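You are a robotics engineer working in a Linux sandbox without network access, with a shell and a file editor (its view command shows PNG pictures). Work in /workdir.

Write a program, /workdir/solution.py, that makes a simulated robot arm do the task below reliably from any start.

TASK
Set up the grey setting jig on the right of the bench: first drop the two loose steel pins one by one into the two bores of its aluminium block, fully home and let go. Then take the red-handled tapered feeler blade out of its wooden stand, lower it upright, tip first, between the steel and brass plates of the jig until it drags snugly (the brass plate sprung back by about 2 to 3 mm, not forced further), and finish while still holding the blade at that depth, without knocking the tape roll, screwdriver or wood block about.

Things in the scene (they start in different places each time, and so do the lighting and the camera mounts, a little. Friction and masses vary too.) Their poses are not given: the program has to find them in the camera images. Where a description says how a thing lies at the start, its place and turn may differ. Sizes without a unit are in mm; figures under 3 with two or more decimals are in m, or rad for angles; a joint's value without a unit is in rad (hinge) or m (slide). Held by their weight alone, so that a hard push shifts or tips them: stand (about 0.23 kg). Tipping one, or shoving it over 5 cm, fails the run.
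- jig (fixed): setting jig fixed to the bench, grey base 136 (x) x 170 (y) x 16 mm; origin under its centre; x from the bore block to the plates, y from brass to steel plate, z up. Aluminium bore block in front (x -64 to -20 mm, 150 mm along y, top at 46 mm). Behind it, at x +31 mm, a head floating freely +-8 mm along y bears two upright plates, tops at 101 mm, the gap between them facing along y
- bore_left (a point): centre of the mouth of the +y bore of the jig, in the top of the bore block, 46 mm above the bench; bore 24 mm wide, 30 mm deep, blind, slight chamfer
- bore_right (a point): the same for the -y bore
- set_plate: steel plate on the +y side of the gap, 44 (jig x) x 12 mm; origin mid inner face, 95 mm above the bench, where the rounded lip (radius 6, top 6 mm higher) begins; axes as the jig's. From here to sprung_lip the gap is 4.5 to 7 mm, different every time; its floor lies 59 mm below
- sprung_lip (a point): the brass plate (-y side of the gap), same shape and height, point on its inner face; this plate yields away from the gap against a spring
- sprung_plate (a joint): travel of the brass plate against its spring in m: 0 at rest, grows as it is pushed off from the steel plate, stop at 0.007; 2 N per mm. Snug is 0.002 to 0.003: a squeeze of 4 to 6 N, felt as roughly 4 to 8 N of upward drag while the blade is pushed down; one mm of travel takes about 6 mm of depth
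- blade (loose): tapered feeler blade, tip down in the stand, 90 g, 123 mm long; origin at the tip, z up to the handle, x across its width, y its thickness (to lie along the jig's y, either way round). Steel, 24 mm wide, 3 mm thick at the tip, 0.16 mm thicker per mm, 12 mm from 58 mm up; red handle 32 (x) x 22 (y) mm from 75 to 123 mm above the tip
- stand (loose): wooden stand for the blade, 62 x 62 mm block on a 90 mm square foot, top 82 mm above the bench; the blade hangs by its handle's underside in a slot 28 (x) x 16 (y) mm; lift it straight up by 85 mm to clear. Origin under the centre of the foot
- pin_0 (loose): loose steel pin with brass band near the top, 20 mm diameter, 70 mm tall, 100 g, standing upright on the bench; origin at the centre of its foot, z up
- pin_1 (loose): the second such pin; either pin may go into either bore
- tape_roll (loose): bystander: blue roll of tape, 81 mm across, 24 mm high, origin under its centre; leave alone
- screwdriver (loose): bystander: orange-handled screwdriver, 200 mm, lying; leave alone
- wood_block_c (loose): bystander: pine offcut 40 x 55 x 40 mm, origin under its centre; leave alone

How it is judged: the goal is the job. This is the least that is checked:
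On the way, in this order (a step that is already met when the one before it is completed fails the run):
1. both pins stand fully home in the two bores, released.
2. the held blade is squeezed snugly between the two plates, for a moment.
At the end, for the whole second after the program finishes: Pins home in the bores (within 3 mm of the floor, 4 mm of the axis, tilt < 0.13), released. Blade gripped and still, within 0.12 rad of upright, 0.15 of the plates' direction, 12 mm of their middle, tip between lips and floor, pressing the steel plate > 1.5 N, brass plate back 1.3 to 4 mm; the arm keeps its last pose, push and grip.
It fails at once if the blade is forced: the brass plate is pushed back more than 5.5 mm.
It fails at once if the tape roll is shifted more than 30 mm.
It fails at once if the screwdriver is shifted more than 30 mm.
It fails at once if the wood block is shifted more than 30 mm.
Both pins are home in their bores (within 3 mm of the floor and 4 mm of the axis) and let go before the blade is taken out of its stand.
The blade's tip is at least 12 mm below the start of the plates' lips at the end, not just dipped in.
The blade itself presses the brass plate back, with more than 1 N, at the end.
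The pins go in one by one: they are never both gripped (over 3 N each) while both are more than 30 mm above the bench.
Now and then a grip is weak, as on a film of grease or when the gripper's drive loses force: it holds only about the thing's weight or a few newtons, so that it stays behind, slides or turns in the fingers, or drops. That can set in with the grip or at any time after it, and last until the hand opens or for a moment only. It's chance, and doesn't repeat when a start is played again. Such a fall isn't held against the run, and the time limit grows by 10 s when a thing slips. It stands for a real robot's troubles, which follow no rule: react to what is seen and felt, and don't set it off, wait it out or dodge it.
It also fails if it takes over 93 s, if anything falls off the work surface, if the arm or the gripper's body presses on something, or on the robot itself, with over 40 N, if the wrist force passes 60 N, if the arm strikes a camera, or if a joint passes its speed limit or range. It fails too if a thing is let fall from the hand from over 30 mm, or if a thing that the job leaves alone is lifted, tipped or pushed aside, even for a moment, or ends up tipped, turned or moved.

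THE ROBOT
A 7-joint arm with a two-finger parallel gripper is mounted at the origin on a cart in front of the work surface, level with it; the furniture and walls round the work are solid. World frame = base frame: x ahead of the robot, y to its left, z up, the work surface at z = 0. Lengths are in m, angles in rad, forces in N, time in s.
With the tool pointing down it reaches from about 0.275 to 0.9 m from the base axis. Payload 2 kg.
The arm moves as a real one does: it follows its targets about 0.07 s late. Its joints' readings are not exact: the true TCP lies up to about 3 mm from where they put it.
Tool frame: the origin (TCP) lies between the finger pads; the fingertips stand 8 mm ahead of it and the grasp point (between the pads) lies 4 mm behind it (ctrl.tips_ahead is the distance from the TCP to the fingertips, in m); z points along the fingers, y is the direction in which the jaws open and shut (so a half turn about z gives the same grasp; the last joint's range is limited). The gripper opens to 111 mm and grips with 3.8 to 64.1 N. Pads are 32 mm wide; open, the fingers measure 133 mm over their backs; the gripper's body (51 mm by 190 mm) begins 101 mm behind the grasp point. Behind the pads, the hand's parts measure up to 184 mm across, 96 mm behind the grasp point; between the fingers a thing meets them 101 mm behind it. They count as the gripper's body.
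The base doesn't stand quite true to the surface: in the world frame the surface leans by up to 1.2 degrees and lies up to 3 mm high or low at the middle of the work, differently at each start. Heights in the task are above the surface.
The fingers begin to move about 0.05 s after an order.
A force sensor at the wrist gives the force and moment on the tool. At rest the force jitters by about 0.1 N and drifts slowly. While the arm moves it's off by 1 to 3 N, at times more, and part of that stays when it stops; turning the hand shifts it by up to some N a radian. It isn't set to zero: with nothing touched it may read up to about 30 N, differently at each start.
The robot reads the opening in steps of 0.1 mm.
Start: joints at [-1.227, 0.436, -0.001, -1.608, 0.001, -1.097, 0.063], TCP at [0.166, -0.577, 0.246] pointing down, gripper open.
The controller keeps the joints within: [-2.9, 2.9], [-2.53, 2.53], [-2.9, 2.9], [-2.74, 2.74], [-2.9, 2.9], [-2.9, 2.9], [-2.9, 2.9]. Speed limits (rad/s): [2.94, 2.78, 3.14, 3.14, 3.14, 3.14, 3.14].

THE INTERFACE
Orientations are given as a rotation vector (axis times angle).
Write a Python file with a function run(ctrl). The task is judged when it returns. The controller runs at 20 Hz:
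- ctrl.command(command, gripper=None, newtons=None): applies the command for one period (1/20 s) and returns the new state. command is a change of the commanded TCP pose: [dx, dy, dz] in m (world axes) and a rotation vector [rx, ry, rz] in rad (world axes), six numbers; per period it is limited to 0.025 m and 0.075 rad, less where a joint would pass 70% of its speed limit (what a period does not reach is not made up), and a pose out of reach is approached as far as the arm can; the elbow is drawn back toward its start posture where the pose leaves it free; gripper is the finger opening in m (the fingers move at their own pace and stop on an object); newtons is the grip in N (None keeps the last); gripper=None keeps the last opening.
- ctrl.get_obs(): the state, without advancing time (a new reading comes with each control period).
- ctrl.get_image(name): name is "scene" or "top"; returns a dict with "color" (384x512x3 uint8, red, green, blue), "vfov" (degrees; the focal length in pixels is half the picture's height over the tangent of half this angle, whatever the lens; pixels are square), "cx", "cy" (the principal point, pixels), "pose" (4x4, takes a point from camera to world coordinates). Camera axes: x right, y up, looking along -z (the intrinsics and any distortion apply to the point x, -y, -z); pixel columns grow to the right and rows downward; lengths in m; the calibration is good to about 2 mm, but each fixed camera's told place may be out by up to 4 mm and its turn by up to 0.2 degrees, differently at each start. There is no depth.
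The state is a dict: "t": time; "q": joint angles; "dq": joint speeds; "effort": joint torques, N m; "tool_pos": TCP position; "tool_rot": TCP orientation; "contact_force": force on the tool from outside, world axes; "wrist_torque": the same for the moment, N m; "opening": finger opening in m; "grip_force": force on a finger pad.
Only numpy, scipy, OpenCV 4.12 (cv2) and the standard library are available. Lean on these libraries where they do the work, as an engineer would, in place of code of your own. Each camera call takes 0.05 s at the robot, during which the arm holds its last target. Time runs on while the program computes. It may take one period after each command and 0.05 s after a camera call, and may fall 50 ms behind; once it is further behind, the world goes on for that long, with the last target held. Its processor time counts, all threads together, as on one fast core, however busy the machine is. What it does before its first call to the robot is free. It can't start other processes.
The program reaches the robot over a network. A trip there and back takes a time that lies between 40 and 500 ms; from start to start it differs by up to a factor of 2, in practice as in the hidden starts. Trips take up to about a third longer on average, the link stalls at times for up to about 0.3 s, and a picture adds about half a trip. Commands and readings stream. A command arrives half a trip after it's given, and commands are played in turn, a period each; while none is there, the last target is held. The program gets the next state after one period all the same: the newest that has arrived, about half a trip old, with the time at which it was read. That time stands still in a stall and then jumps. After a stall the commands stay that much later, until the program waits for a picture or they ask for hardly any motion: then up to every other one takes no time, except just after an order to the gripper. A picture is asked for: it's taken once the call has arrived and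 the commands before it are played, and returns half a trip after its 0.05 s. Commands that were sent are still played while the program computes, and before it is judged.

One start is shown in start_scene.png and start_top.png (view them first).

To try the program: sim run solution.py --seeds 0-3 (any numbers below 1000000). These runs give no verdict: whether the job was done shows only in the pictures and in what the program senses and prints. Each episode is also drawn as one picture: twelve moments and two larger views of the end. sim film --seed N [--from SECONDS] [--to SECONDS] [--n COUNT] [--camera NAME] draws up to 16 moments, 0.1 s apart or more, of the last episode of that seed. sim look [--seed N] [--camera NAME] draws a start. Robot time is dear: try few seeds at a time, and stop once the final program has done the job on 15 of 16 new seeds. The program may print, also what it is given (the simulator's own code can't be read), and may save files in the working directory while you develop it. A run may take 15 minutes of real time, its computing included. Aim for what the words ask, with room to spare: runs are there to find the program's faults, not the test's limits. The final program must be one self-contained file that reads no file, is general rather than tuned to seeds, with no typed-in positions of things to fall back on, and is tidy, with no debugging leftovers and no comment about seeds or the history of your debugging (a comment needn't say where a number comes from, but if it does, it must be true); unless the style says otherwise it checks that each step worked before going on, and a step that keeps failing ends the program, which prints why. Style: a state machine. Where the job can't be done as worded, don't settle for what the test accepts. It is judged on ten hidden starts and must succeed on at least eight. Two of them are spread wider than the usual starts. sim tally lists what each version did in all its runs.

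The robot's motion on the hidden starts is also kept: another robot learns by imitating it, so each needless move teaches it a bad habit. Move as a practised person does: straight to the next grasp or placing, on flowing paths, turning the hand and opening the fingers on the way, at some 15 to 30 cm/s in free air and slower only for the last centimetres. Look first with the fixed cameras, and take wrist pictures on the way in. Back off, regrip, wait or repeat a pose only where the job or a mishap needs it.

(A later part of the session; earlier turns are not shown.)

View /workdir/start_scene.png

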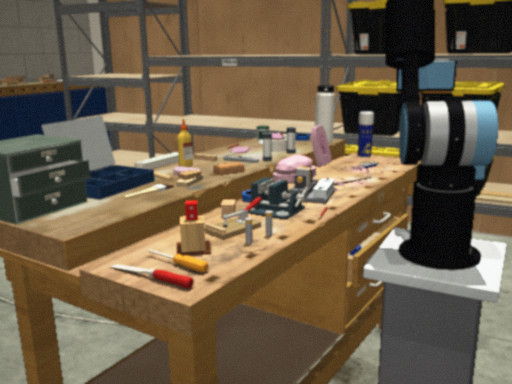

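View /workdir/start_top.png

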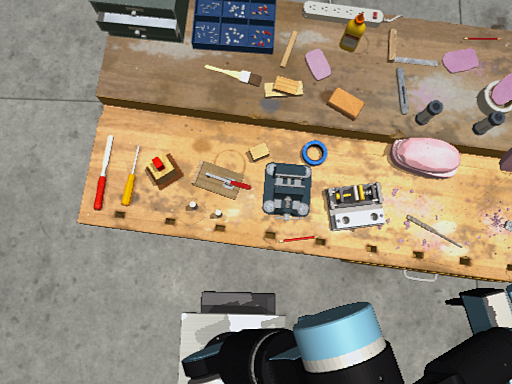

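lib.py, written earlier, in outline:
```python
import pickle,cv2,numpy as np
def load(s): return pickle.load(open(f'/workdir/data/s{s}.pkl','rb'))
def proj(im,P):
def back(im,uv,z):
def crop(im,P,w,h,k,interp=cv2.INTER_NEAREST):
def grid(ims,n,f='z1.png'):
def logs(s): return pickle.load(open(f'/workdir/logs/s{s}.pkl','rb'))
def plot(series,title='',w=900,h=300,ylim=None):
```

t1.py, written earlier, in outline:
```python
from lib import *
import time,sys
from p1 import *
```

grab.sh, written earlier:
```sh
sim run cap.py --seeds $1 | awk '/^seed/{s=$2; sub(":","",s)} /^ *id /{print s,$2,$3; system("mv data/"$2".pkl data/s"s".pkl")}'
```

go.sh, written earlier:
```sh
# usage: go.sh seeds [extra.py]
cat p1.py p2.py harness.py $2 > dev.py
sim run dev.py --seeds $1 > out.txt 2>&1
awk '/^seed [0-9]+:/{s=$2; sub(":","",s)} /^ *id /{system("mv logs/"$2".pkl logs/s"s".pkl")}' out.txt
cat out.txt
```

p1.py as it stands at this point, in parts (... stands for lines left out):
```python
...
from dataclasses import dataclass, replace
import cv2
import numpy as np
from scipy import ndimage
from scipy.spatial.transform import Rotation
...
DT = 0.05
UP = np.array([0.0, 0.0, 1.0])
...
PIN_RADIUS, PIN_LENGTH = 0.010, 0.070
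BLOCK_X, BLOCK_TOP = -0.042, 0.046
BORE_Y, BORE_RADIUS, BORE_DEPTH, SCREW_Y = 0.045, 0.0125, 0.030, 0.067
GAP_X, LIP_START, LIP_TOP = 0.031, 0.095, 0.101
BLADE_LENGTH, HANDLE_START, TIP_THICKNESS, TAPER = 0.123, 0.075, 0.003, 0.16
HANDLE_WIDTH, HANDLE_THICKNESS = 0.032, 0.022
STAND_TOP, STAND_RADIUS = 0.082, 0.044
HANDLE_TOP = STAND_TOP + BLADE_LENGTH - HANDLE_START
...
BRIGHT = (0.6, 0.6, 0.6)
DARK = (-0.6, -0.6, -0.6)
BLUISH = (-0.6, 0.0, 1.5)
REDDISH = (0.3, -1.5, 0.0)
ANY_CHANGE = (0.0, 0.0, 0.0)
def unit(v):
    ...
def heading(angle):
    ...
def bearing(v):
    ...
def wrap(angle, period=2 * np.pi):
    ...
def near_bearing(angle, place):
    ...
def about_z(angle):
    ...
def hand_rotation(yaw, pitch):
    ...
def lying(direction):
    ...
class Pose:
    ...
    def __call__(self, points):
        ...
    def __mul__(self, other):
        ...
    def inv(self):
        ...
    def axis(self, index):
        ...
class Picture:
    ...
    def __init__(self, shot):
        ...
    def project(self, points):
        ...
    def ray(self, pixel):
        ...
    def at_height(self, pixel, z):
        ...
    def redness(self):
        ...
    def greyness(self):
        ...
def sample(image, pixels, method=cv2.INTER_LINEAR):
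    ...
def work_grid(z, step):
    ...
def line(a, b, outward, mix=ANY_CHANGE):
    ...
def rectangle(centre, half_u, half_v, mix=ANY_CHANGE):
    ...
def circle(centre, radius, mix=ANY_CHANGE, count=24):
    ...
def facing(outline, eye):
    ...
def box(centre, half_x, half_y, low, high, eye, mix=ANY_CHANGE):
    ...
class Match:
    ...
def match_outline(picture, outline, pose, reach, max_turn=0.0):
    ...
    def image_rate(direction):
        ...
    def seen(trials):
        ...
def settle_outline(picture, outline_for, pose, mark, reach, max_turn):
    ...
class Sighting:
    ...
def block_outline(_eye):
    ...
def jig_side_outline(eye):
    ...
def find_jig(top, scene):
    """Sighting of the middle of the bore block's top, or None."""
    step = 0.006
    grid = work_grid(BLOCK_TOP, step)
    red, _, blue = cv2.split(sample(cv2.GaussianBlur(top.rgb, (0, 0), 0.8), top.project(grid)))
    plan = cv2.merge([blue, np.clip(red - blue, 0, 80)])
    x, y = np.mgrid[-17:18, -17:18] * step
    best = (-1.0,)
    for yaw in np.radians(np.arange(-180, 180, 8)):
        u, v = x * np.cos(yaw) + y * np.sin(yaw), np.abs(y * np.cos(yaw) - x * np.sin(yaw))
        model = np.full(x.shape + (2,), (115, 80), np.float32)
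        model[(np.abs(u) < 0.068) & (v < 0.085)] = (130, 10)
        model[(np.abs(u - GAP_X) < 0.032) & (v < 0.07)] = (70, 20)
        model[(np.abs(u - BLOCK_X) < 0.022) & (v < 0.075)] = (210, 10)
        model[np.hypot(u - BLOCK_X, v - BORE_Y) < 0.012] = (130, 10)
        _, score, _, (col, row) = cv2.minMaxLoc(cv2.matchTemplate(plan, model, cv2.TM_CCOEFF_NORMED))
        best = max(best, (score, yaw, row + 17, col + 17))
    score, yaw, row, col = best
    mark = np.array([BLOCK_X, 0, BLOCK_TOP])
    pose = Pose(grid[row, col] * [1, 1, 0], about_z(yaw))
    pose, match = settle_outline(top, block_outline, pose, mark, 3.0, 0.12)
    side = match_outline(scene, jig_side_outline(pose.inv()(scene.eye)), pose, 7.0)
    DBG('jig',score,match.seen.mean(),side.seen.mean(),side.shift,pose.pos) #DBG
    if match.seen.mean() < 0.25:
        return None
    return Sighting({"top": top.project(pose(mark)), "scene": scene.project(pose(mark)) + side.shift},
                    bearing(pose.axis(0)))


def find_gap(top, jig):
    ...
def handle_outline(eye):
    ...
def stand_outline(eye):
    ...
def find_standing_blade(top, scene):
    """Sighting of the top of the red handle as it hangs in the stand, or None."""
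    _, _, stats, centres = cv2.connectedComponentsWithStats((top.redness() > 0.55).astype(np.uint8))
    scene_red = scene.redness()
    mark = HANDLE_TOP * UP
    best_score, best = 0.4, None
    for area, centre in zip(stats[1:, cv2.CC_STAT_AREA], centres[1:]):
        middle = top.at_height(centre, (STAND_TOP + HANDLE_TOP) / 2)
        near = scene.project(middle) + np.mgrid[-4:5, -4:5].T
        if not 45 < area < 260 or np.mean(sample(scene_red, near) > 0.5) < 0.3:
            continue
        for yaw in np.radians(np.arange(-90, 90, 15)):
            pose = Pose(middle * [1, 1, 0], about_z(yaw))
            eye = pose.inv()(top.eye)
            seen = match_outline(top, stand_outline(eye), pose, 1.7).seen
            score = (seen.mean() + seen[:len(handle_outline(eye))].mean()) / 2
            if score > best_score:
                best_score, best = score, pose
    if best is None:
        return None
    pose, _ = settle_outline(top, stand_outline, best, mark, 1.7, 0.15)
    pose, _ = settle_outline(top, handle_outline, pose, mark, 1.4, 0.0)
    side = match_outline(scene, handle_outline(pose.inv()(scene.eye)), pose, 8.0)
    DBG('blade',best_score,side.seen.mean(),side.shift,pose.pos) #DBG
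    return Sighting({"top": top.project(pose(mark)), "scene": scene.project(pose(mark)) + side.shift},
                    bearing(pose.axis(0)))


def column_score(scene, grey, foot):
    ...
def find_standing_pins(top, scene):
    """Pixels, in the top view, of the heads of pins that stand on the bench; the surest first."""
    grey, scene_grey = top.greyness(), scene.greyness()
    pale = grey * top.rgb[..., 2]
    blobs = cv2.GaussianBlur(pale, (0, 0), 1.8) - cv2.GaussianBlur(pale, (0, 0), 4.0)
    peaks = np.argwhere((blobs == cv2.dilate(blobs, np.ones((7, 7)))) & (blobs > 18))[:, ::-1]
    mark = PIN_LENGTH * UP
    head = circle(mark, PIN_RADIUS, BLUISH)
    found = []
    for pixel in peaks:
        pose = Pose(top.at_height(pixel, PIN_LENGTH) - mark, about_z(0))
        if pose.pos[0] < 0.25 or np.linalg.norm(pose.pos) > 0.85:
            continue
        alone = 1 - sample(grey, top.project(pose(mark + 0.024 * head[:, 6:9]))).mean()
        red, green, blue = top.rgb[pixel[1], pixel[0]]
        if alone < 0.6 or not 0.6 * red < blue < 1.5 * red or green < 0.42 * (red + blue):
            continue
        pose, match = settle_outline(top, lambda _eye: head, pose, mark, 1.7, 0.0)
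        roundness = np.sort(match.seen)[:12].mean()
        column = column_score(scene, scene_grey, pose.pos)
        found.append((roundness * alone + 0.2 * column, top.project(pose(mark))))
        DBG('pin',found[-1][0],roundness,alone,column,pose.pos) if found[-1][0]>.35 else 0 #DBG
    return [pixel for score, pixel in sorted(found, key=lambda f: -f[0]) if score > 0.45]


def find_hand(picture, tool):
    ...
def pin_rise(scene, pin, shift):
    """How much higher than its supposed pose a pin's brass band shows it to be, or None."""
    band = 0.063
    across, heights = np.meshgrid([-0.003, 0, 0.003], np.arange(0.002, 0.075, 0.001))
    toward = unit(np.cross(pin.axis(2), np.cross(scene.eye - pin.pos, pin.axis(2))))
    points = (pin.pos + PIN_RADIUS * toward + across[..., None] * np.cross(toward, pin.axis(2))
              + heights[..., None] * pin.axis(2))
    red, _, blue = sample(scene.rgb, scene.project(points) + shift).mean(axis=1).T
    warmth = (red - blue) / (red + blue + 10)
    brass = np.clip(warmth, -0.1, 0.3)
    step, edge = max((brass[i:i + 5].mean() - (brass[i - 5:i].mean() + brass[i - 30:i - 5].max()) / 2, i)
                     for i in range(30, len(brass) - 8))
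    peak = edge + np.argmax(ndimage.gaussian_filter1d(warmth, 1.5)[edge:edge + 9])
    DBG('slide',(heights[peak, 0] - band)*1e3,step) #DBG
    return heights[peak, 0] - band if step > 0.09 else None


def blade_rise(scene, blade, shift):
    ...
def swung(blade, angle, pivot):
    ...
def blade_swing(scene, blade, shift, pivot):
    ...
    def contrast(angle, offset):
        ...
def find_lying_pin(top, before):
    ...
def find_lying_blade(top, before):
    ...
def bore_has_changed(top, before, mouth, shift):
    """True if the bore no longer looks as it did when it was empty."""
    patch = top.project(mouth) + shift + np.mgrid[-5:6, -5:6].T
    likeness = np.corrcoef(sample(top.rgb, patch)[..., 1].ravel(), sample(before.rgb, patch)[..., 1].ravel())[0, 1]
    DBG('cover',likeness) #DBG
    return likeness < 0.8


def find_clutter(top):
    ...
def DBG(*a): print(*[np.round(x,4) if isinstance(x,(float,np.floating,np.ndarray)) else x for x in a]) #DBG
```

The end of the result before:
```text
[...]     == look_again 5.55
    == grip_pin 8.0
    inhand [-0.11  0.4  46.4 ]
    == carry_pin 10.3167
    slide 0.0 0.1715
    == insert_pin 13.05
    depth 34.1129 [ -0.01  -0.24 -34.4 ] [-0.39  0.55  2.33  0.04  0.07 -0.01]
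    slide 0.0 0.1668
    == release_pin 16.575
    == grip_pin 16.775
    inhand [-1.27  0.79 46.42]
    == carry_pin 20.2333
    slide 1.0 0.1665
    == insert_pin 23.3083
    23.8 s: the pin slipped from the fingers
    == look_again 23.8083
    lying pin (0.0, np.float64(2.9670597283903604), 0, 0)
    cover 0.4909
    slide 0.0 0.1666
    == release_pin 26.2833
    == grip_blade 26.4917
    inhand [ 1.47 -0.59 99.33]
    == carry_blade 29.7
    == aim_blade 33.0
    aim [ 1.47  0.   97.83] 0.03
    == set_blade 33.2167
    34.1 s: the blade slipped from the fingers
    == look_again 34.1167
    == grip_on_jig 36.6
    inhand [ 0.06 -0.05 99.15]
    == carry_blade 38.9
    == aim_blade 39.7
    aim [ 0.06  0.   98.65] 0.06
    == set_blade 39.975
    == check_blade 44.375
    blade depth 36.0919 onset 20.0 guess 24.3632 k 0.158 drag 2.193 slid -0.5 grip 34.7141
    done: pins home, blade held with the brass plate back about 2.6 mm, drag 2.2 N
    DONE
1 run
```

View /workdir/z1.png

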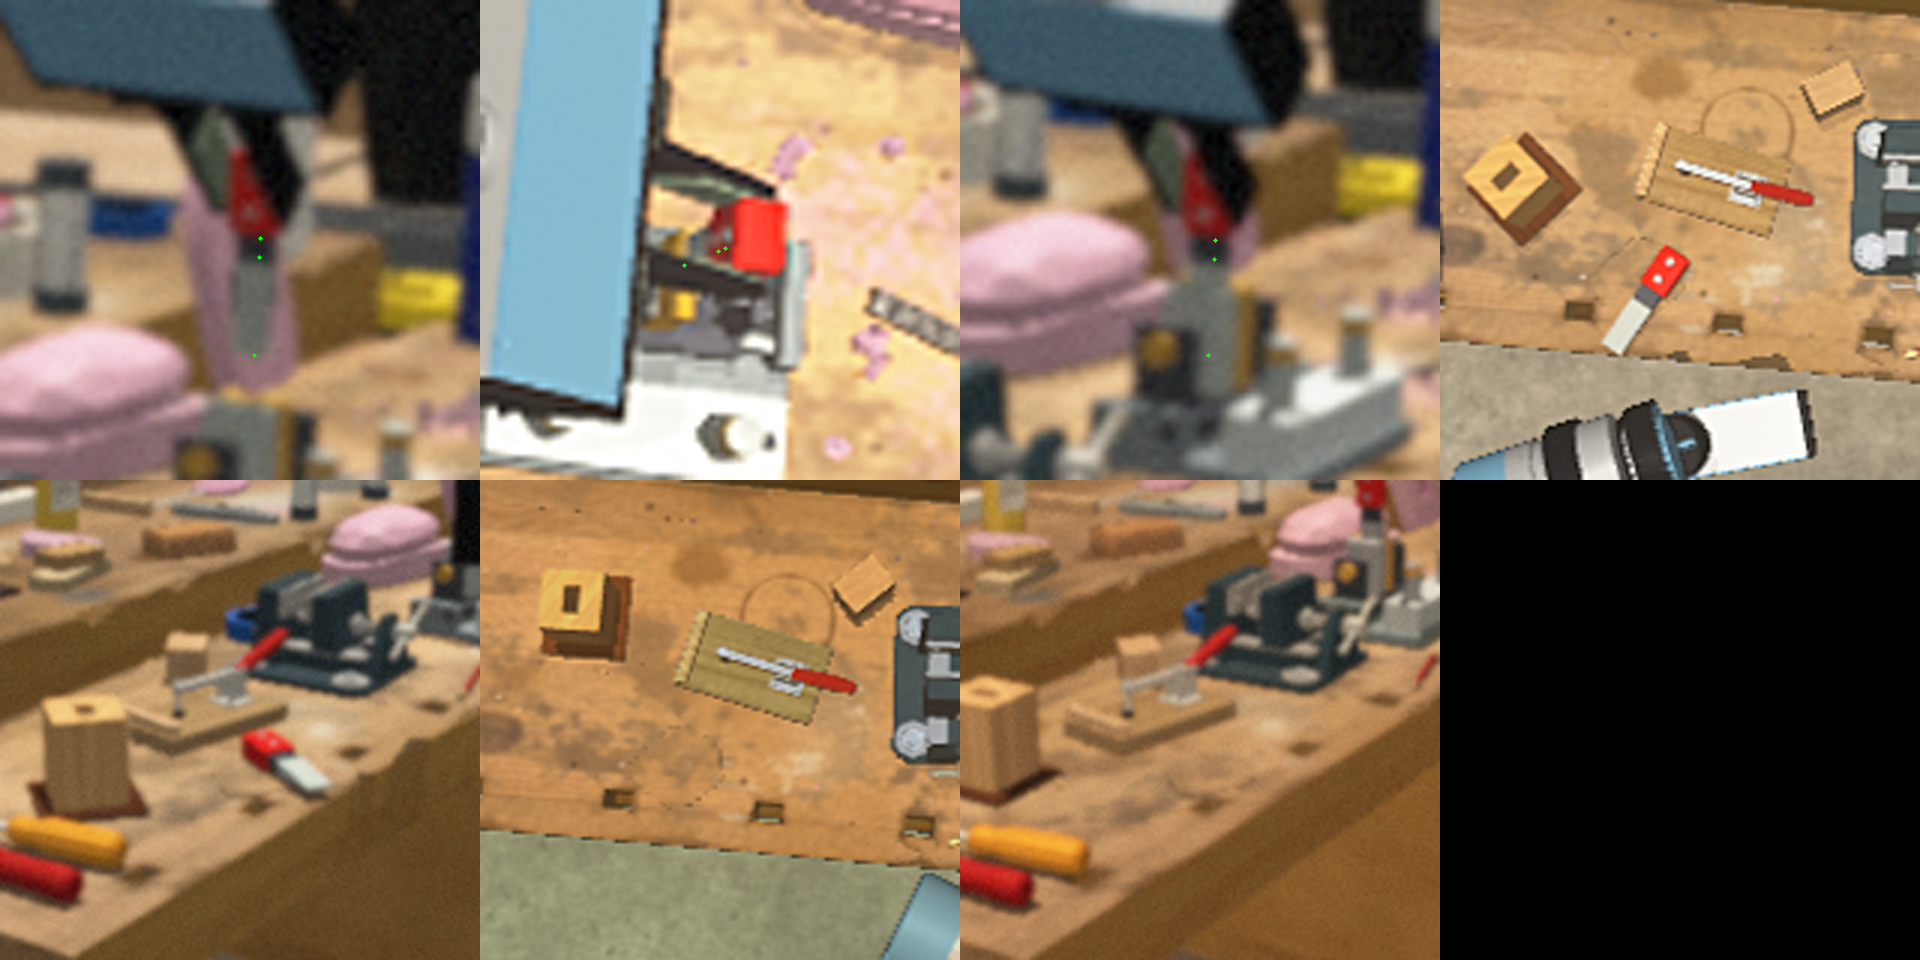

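```bash
cd /workdir; sed -i 's/return likeness < 0.8/return likeness < 0.9/; s/(red + blue + 10)/(red + blue + 35)/' p1.py
cat > drop4.py <<'E'

_J=Job
class Job(_J):
    def look(self):
        n=_J.look(self); self.gap_y+=0.008; return n
    def insert_pin(self):
        self.in_hand.pos+=[[0,.004,0],[-.004,-.002,0]][len(self.empty_bores)-1]; return _J.insert_pin(self)
class HOOK:
    n=0
    def __call__(s,rec,g,n):
        j=rec.job
        if rec.state=='set_blade' and j.depth_below(j.lips())[1]>.008:
            s.n+=1
            if s.n==1: return .024,n
            if s.n==3: return 0.,n
        return g,n
E
sh go.sh 18 drop4.py | sh f.sh; sh grab.sh 20-59 >/dev/null; cat > t9.py <<'E'
from lib import *
import p1
from p1 import *
for s in range(60):
    r=[];p1.DBG=lambda *a:r.append(a)
    d=load(s);top,sc=Picture(d['top'][0]),Picture(d['scene'][0])
    j=find_jig(top,sc);b=find_standing_blade(top,sc);p=find_standing_pins(top,sc);g=find_gap(top,j)
    J,B=r[0],r[1];P=sorted([x for x in r if x[0]=='pin'],key=lambda x:-x[1])
    print(s,'jig',np.round(J[1:4],2),J[5][:2].round(2),round(j.yaw,2),'bl',np.round(B[1:3],2),B[4][:2].round(2),round(b.yaw,2),'d',(J[4]-B[3]).round(1),'pins',np.round([x[1] for x in P[:3]],2),round(np.linalg.norm(P[0][5]-P[1][5])*1e3),round(min(np.linalg.norm(x[5]-B[4]) for x in P[:2])*1e3),'gap',(np.array(g)*1e3).round(1))
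E
python3 t9.py
```

```text
seed 18: ran (44.69 s, 0.28 s of it while the program computed)
  peaks (forces smoothed over 0.04 s; joint_speed as a share of its limit): {'wrist_N': 34.2, 'joint_speed': 0.23}
    == look 0.0
    == grip_pin 0.2583
    inhand [ 0.02 -0.35 46.47]
    == carry_pin 5.3
    slide 0.0 0.1862
    == insert_pin 8.325
    depth 5.9043 [ 0.65 -0.38 -6.34] [ 0.54  6.4  35.56  1.49  0.1  -0.02]
    slide -23.0 0.0027
    10.1 s: the pin landed on the rim
    rim [-0.01 -0.13 -0.41] [-2.49 20.27]
    depth 34.2208 [  1.04   2.12 -34.31] [ 0.15  0.38 10.45  0.28 -0.07 -0.02]
    slide 0.0 0.1696
    == release_pin 14.2083
    == grip_pin 14.4583
    inhand [-0.31  0.33 46.58]
    == carry_pin 17.8
    slide 0.0 0.1769
    == insert_pin 20.775
    depth -0.3938 [ 0.15 -0.73  0.26] [-0.95  0.75 15.23  0.36  0.19  0.01]
    slide 3.0 0.0126
    21.9 s: the pin landed on the rim
    rim [-1.14  1.14 11.93] [8.4  8.83]
    depth 29.9163 [ -2.53  -1.86 -29.98] [-0.17  1.81 17.32  0.49 -0.01  0.01]
    == release_pin 24.9167
    == grip_blade 25.1667
    inhand [ 0.85 -1.61 99.02]
    == carry_blade 28.8583
    == aim_blade 32.3
    aim [ 0.85  0.   97.02] -0.06
    == set_blade 32.55
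    33.4 s: the blade met a lip
    == carry_blade 33.4
    == aim_blade 34.0
    aim [ 0.85  0.   97.02] 0.0
    == set_blade 34.2417
    == check_blade 37.1917
    blade depth 20.2095 onset 4.0 guess 14.8506 k 0.2537 drag 3.555 slid -12.5 grip 34.8298
    37.5 s: the blade slid in the fingers
    == regrip 37.5333
    == carry_blade 38.375
    == aim_blade 39.2333
    aim [ 0.86  0.   96.02] -0.03
    == set_blade 39.475
    == check_blade 43.025
    blade depth 26.2714 onset 10.5 guess 14.8506 k 0.158 drag 2.3776 slid -0.5 grip 34.8614
    done: pins home, blade held with the brass plate back about 2.5 mm, drag 2.4 N
    DONE
1 run
0 jig [0.8  0.7  0.38] [ 0.47 -0.37] -0.3 bl [0.61 0.32] [0.64 0.23] 0.29 d [-1.5  2.5] pins [0.82 0.8 ] 64 180 gap [1.3 5.4]
1 jig [0.75 0.69 0.36] [ 0.44 -0.41] 0.27 bl [0.57 0.4 ] [0.67 0.25] -0.13 d [-0.  -1.7] pins [0.76 0.75] 105 214 gap [5.3 6.5]
2 jig [0.81 0.69 0.36] [ 0.46 -0.38] -0.25 bl [0.62 0.36] [0.66 0.23] -0.5 d [-1.   2.9] pins [0.74 0.72] 70 161 gap [-0.9  6.2]
3 jig [0.83 0.69 0.42] [ 0.47 -0.39] 0.1 bl [0.61 0.4 ] [0.63 0.24] -0.44 d [0.8 1.9] pins [0.79 0.76] 191 161 gap [-1.5  6.5]
4 jig [0.81 0.69 0.44] [ 0.45 -0.38] -0.25 bl [0.6  0.47] [0.5  0.34] -0.09 d [-0.1 -1.3] pins [0.86 0.75 0.36] 171 199 gap [1.4 5.7]
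5 jig [0.79 0.72 0.45] [ 0.46 -0.4 ] -0.13 bl [0.6  0.37] [0.64 0.29] -0.69 d [0.3 3.1] pins [0.8  0.77] 176 279 gap [1.7 6.1]
6 jig [0.78 0.67 0.39] [ 0.53 -0.43] -0.07 bl [0.53 0.44] [0.68 0.23] 0.02 d [ 0.7 -0.1] pins [0.83 0.63] 82 265 gap [3.7 6.1]
7 jig [0.78 0.72 0.4 ] [ 0.52 -0.43] -0.17 bl [0.59 0.4 ] [0.63 0.29] 0.23 d [-1.   4.2] pins [0.71 0.71] 74 237 gap [-5.2  5.8]
8 jig [0.8  0.71 0.46] [ 0.47 -0.4 ] 0.17 bl [0.59 0.4 ] [0.62 0.26] 0.07 d [ 0.3 -0.3] pins [0.91 0.88] 189 193 gap [-4.4  4.5]
9 jig [0.8  0.72 0.42] [ 0.53 -0.37] 0.16 bl [0.59 0.39] [0.68 0.24] 0.2 d [-0.  -2.4] pins [0.81 0.8 ] 69 211 gap [5.4 6.6]
10 jig [0.8  0.73 0.4 ] [ 0.43 -0.39] -0.21 bl [0.55 0.41] [0.61 0.23] 0.16 d [-0.8  1. ] pins [0.73 0.71] 203 113 gap [0.2 5.3]
11 jig [0.74 0.71 0.29] [ 0.42 -0.39] -0.28 bl [0.59 0.3 ] [0.63 0.28] -0.26 d [ 1.7 -1.5] pins [0.7  0.65] 198 148 gap [0.  5.1]
12 jig [0.78 0.69 0.39] [ 0.52 -0.41] -0.19 bl [0.59 0.47] [0.51 0.24] -0.63 d [-0.6 -1.8] pins [0.84 0.7 ] 92 132 gap [-3.4  6.6]
13 jig [0.8  0.71 0.43] [ 0.44 -0.41] -0.14 bl [0.64 0.41] [0.56 0.27] -0.81 d [-0.6  0.7] pins [0.8 0.8] 48 149 gap [3.2 6.9]
14 jig [0.72 0.65 0.29] [ 0.47 -0.38] 0.22 bl [0.6  0.37] [0.6  0.28] 0.22 d [-0.3 -0.5] pins [0.78 0.74] 58 207 gap [1.7 4.6]
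15 jig [0.75 0.7  0.38] [ 0.53 -0.39] -0.27 bl [0.48 0.39] [0.65 0.3 ] 0.11 d [-2.1  3.3] pins [0.83 0.83] 130 138 gap [2.7 6.3]
16 jig [0.79 0.7  0.46] [ 0.46 -0.4 ] -0.09 bl [0.61 0.41] [0.66 0.25] 0.45 d [ 1.  -1.9] pins [0.82 0.72] 159 95 gap [-2.5  5.5]
17 jig [0.81 0.67 0.36] [ 0.48 -0.36] -0.08 bl [0.48 0.39] [0.62 0.25] -0.09 d [0.1 2.9] pins [0.75 0.69] 183 165 gap [4.2 6.9]
18 jig [0.82 0.7  0.42] [ 0.45 -0.38] -0.06 bl [0.53 0.45] [0.5  0.28] 0.35 d [-0.3  1. ] pins [0.8  0.59] 76 191 gap [-1.7  5.4]
19 jig [0.81 0.74 0.4 ] [ 0.45 -0.39] -0.26 bl [0.53 0.4 ] [0.51 0.25] -0.03 d [-0.5  1.8] pins [0.81 0.75] 93 107 gap [2.4 5.5]
20 jig [0.74 0.64 0.35] [ 0.44 -0.42] 0.01 bl [0.54 0.45] [0.53 0.23] 0.31 d [ 0.3 -1.6] pins [0.65 0.55] 123 147 gap [2.5 6.7]
21 jig [0.79 0.7  0.47] [ 0.45 -0.38] -0.25 bl [0.54 0.36] [0.62 0.29] -0.54 d [-1. -1.] pins [0.73 0.73] 83 199 gap [-1.7  6.1]
22 jig [0.8  0.68 0.46] [ 0.44 -0.39] 0.09 bl [0.6  0.35] [0.6  0.24] 0.41 d [-0.3 -1.9] pins [0.83 0.81 0.37] 88 148 gap [2.4 5.3]
23 jig [0.74 0.67 0.33] [ 0.54 -0.36] 0.08 bl [0.57 0.36] [0.66 0.26] -0.56 d [-0.  -1.3] pins [0.73 0.65] 84 210 gap [-1.1  5.6]
24 jig [0.77 0.69 0.44] [ 0.48 -0.41] 0.0 bl [0.57 0.41] [0.65 0.28] -0.42 d [-0.1  3.8] pins [0.86 0.61 0.36] 171 223 gap [-4.3  6.1]
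25 jig [0.68 0.69 0.32] [ 0.49 -0.4 ] -0.07 bl [0.58 0.44] [0.49 0.26] 0.78 d [ 0.4 -1.1] pins [0.74 0.57] 70 86 gap [1.4 6.1]
26 jig [0.81 0.72 0.39] [ 0.52 -0.38] 0.13 bl [0.61 0.37] [0.66 0.25] -0.31 d [ 0.6 -2.5] pins [0.74 0.67] 282 116 gap [5.  4.9]
27 jig [0.79 0.7  0.39] [ 0.51 -0.37] -0.1 bl [0.6  0.45] [0.56 0.27] -0.29 d [0.1 2.6] pins [0.84 0.83] 150 117 gap [2.5 6. ]
28 jig [0.75 0.73 0.34] [ 0.53 -0.37] -0.28 bl [0.56 0.38] [0.64 0.26] 0.66 d [-0.9  1.1] pins [0.83 0.8  0.35] 114 188 gap [-3.9  6.1]
29 jig [0.8  0.73 0.41] [ 0.46 -0.4 ] -0.13 bl [0.61 0.4 ] [0.57 0.26] 0.02 d [ 1.2 -3.2] pins [0.85 0.71] 186 184 gap [4.4 6.9]
30 jig [0.79 0.71 0.41] [ 0.45 -0.4 ] 0.06 bl [0.5  0.35] [0.62 0.23] -0.21 d [0.8 0.1] pins [0.78 0.76] 170 183 gap [-0.8  5. ]
31 jig [0.74 0.71 0.39] [ 0.53 -0.41] -0.02 bl [0.59 0.4 ] [0.54 0.27] 0.05 d [-1.   2.1] pins [0.81 0.71] 125 164 gap [1.9 6.6]
32 jig [0.79 0.67 0.43] [ 0.47 -0.39] -0.11 bl [0.54 0.39] [0.65 0.25] 0.11 d [-0.8  0.3] pins [0.76 0.7  0.35] 64 212 gap [4.2 6.5]
33 jig [0.78 0.7  0.35] [ 0.48 -0.35] -0.15 bl [0.61 0.33] [0.66 0.22] -0.08 d [-0.5 -1.5] pins [0.75 0.73] 156 154 gap [5.1 5.4]
34 jig [0.81 0.73 0.44] [ 0.42 -0.39] 0.09 bl [0.49 0.37] [0.64 0.22] 0.37 d [0.8 0.2] pins [0.75 0.69] 177 166 gap [-1.1  6.5]
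35 jig [0.79 0.72 0.37] [ 0.43 -0.43] 0.27 bl [0.47 0.35] [0.6  0.26] 0.59 d [-1.1  2.4] pins [0.74 0.74] 193 169 gap [3.4 5.1]
36 jig [0.81 0.71 0.45] [ 0.47 -0.37] -0.05 bl [0.6  0.43] [0.66 0.21] 0.21 d [ 0.8 -1. ] pins [0.85 0.81] 110 257 gap [1.1 5.8]
37 jig [0.81 0.68 0.43] [ 0.45 -0.42] 0.12 bl [0.61 0.36] [0.64 0.29] -0.3 d [ 0.8 -4.7] pins [0.78 0.7 ] 224 101 gap [3.6 4.6]
38 jig [0.82 0.65 0.46] [ 0.45 -0.37] 0.08 bl [0.48 0.39] [0.59 0.3 ] 0.34 d [-0.3 -2.7] pins [0.79 0.65] 204 197 gap [-2.8  6.1]
39 jig [0.76 0.73 0.4 ] [ 0.43 -0.37] -0.12 bl [0.56 0.35] [0.65 0.25] -0.1 d [0.7 4.4] pins [0.82 0.8  0.37] 95 177 gap [3.2 6.2]
40 jig [0.81 0.73 0.38] [ 0.54 -0.41] -0.26 bl [0.59 0.32] [0.65 0.26] -0.05 d [ 2.7 -2. ] pins [0.76 0.74] 215 158 gap [0.3 5.7]
41 jig [0.83 0.69 0.38] [ 0.52 -0.37] 0.2 bl [0.58 0.37] [0.61 0.31] 0.04 d [ 1.3 -3.2] pins [0.82 0.8 ] 50 249 gap [5.6 6. ]
42 jig [0.8  0.72 0.41] [ 0.53 -0.36] 0.12 bl [0.53 0.4 ] [0.62 0.29] 0.51 d [-1.2  2.5] pins [0.85 0.84] 160 209 gap [2.6 4.9]
43 jig [0.83 0.73 0.4 ] [ 0.57 -0.38] 0.21 bl [0.65 0.41] [0.54 0.29] 0.2 d [ 0.4 -0.3] pins [0.82 0.64 0.36] 123 189 gap [5.5 4.8]
44 jig [0.78 0.71 0.38] [ 0.46 -0.37] 0.17 bl [0.61 0.37] [0.61 0.26] 0.85 d [ 0.8 -2.4] pins [0.75 0.69] 122 110 gap [2.6 5.6]
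45 jig [0.75 0.71 0.3 ] [ 0.49 -0.4 ] 0.19 bl [0.54 0.36] [0.64 0.27] -0.21 d [ 0.6 -0.6] pins [0.64 0.6 ] 207 100 gap [3.2 5.3]
46 jig [0.72 0.72 0.4 ] [ 0.43 -0.37] 0.08 bl [0.62 0.36] [0.65 0.21] 0.02 d [ 0.8 -2.3] pins [0.69 0.66 0.36] 57 240 gap [2.8 6.1]
47 jig [0.81 0.72 0.42] [ 0.46 -0.39] -0.24 bl [0.6  0.42] [0.65 0.25] 0.43 d [-0.8 -1.4] pins [0.87 0.82] 77 164 gap [4.  7.2]
48 jig [0.74 0.71 0.44] [ 0.41 -0.41] -0.02 bl [0.55 0.35] [0.66 0.25] 0.03 d [ 0.2 -3.9] pins [0.7  0.69 0.37] 197 138 gap [7.  6.8]
49 jig [0.82 0.74 0.41] [ 0.51 -0.39] 0.07 bl [0.53 0.46] [0.54 0.23] 0.58 d [-0.4  2.5] pins [0.77 0.6 ] 59 131 gap [3.1 5.8]
50 jig [0.77 0.69 0.37] [ 0.43 -0.36] 0.28 bl [0.53 0.41] [0.53 0.24] 0.4 d [1.  1.3] pins [0.71 0.63] 158 99 gap [-2.6  4.1]
51 jig [0.79 0.73 0.36] [ 0.5  -0.39] -0.16 bl [0.56 0.37] [0.66 0.26] 0.06 d [-0.4 -1.7] pins [0.83 0.61] 193 265 gap [-3.4  5.7]
52 jig [0.8  0.69 0.24] [ 0.51 -0.37] -0.3 bl [0.63 0.41] [0.66 0.23] -0.8 d [0.2 0.5] pins [0.85 0.7  0.36] 95 249 gap [0.7 4.3]
53 jig [0.79 0.73 0.42] [ 0.55 -0.39] 0.26 bl [0.53 0.39] [0.56 0.24] 0.08 d [ 1.3 -1.3] pins [0.82 0.67] 154 150 gap [5.1 6.9]
54 jig [0.79 0.72 0.45] [ 0.42 -0.41] 0.05 bl [0.54 0.41] [0.51 0.26] -0.04 d [-0.3  2. ] pins [0.85 0.79] 134 132 gap [-1.4  6.2]
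55 jig [0.79 0.74 0.38] [ 0.49 -0.35] -0.16 bl [0.55 0.39] [0.6  0.23] 0.63 d [ 0.3 -1.9] pins [0.79 0.77] 82 196 gap [-0.6  6.1]
56 jig [0.77 0.72 0.35] [ 0.51 -0.37] 0.13 bl [0.55 0.36] [0.63 0.26] -0.15 d [ 0.2 -2.3] pins [0.76 0.67] 57 230 gap [2.5 6.2]
57 jig [0.79 0.72 0.42] [ 0.41 -0.39] -0.1 bl [0.58 0.39] [0.52 0.26] 0.04 d [-0.1  1.2] pins [0.79 0.76] 189 98 gap [0.9 6.2]
58 jig [0.81 0.68 0.34] [ 0.49 -0.36] -0.17 bl [0.61 0.41] [0.58 0.29] -0.55 d [0.2 2.3] pins [0.72 0.71] 231 118 gap [-3.   6.5]
59 jig [0.81 0.7  0.37] [ 0.51 -0.37] -0.07 bl [0.58 0.34] [0.56 0.23] 0.7 d [ 0.7 -2.6] pins [0.87 0.83] 79 116 gap [2.7 4.9]
```

```bash
cd /workdir; sed -i 's/best_score, best = 0.4, None/best_score, best = 0.33, None/; s/if score > 0.45\]/if score > 0.42]/; s/(scene.eye)), pose, 7.0)/(scene.eye)), pose, 9.0)/' p1.py; python3 - <<'E'
from lib import *
L,I=logs(18);f0=None
for st,p,g,ob in L:
    if 8.8<ob['t']<10.4:
        w=ob['contact_force'];f0=w if f0 is None else f0
        print(round(ob['t'],2),round(p[2]*1e3,1),round(ob['tool_pos'][2]*1e3,1),(w-f0).round(1),round(ob['grip_force'],1))
import p1
from p1 import *
from t1 import draw
p1.DBG=lambda *a:0
o=[];S=[]
for s in range(60):
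    d=load(s);top,sc=Picture(d['top'][0]),Picture(d['scene'][0]);j=find_jig(top,sc);b=find_standing_blade(top,sc)
    J=Pose(top.at_height(j.pixels['top'],BLOCK_TOP)-about_z(j.yaw).apply([BLOCK_X,0,BLOCK_TOP]),about_z(j.yaw));m=J([BLOCK_X,0,BLOCK_TOP]);S.append(j.pixels['scene']-sc.project(m))
    B=Pose(top.at_height(b.pixels['top'],HANDLE_TOP)*[1,1,0],about_z(b.yaw))
    if s in (20,25,35,37,39,40,43,44,45,52):
      o+=[np.hstack([draw(top,block_outline(0),J,0,m,30,20,4),draw(sc,jig_side_outline(J.inv()(sc.eye)),J,S[-1],m,30,20,4),
      draw(top,stand_outline(B.inv()(top.eye)),B,0,B([0,0,.06]),25,20,4),draw(sc,handle_outline(B.inv()(sc.eye)),B,b.pixels['scene']-sc.project(B(HANDLE_TOP*UP)),B([0,0,.1]),20,20,4)])]
grid(o,2);print(np.abs(S).max(0))
E
```

View /workdir/z1.png

```text
8.82 95.9 97.8 [0. 0. 0.] 15.2
8.88 94.9 96.3 [-0.3  0.1 -0.5] 15.2
8.93 94.1 95.3 [-0.5  0.   0.2] 15.2
8.97 93.4 94.8 [-0.2  0.1  0.7] 15.2
8.98 92.9 94.8 [-0.4  0.1  0.5] 15.2
9.07 92.4 94.1 [-0.6  0.3  0.6] 15.2
9.12 91.9 93.9 [-0.7  0.   0.7] 15.2
9.17 91.4 93.7 [-0.4  0.2  0.7] 15.2
9.22 90.9 93.2 [-0.8  0.   0.5] 15.2
9.27 90.4 92.8 [-0.5  0.1  0.8] 15.2
9.32 89.9 92.0 [-0.3  0.2  0.7] 15.2
9.38 89.4 91.4 [-0.6  0.1  0.7] 15.2
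9.43 88.9 90.8 [-1.1  0.4  3.1] 15.2
9.47 88.4 90.4 [-1.   0.7  3.3] 15.2
9.53 87.9 89.9 [-0.7  0.6  3.6] 15.2
9.57 87.3 89.4 [-0.3  0.5  3.7] 15.2
9.62 86.5 88.9 [-0.   0.7  3.6] 15.2
9.68 85.4 88.3 [0.2 0.5 3.5] 15.2
9.72 84.0 87.8 [-0.4  0.5  3.6] 15.2
9.78 82.2 87.0 [-0.1  0.6  3.8] 15.2
9.82 80.5 86.1 [-0.   1.   3.4] 15.2
9.88 78.7 85.4 [-0.2  5.7 34.3] 16.0
9.93 85.4 85.0 [-0.3  6.6 36.2] 16.0
10.17 85.4 84.5 [-0.9  0.2  1.1] 16.0
10.22 85.4 84.5 [-0.6  0.2  0.3] 16.0
10.27 85.4 84.4 [-0.8  0.   0.5] 16.0
10.32 85.4 84.4 [-0.7  0.1  0.5] 16.0
10.37 85.3 84.4 [-0.7  0.2  0.5] 16.0
[3.3333 4.125 ]
```

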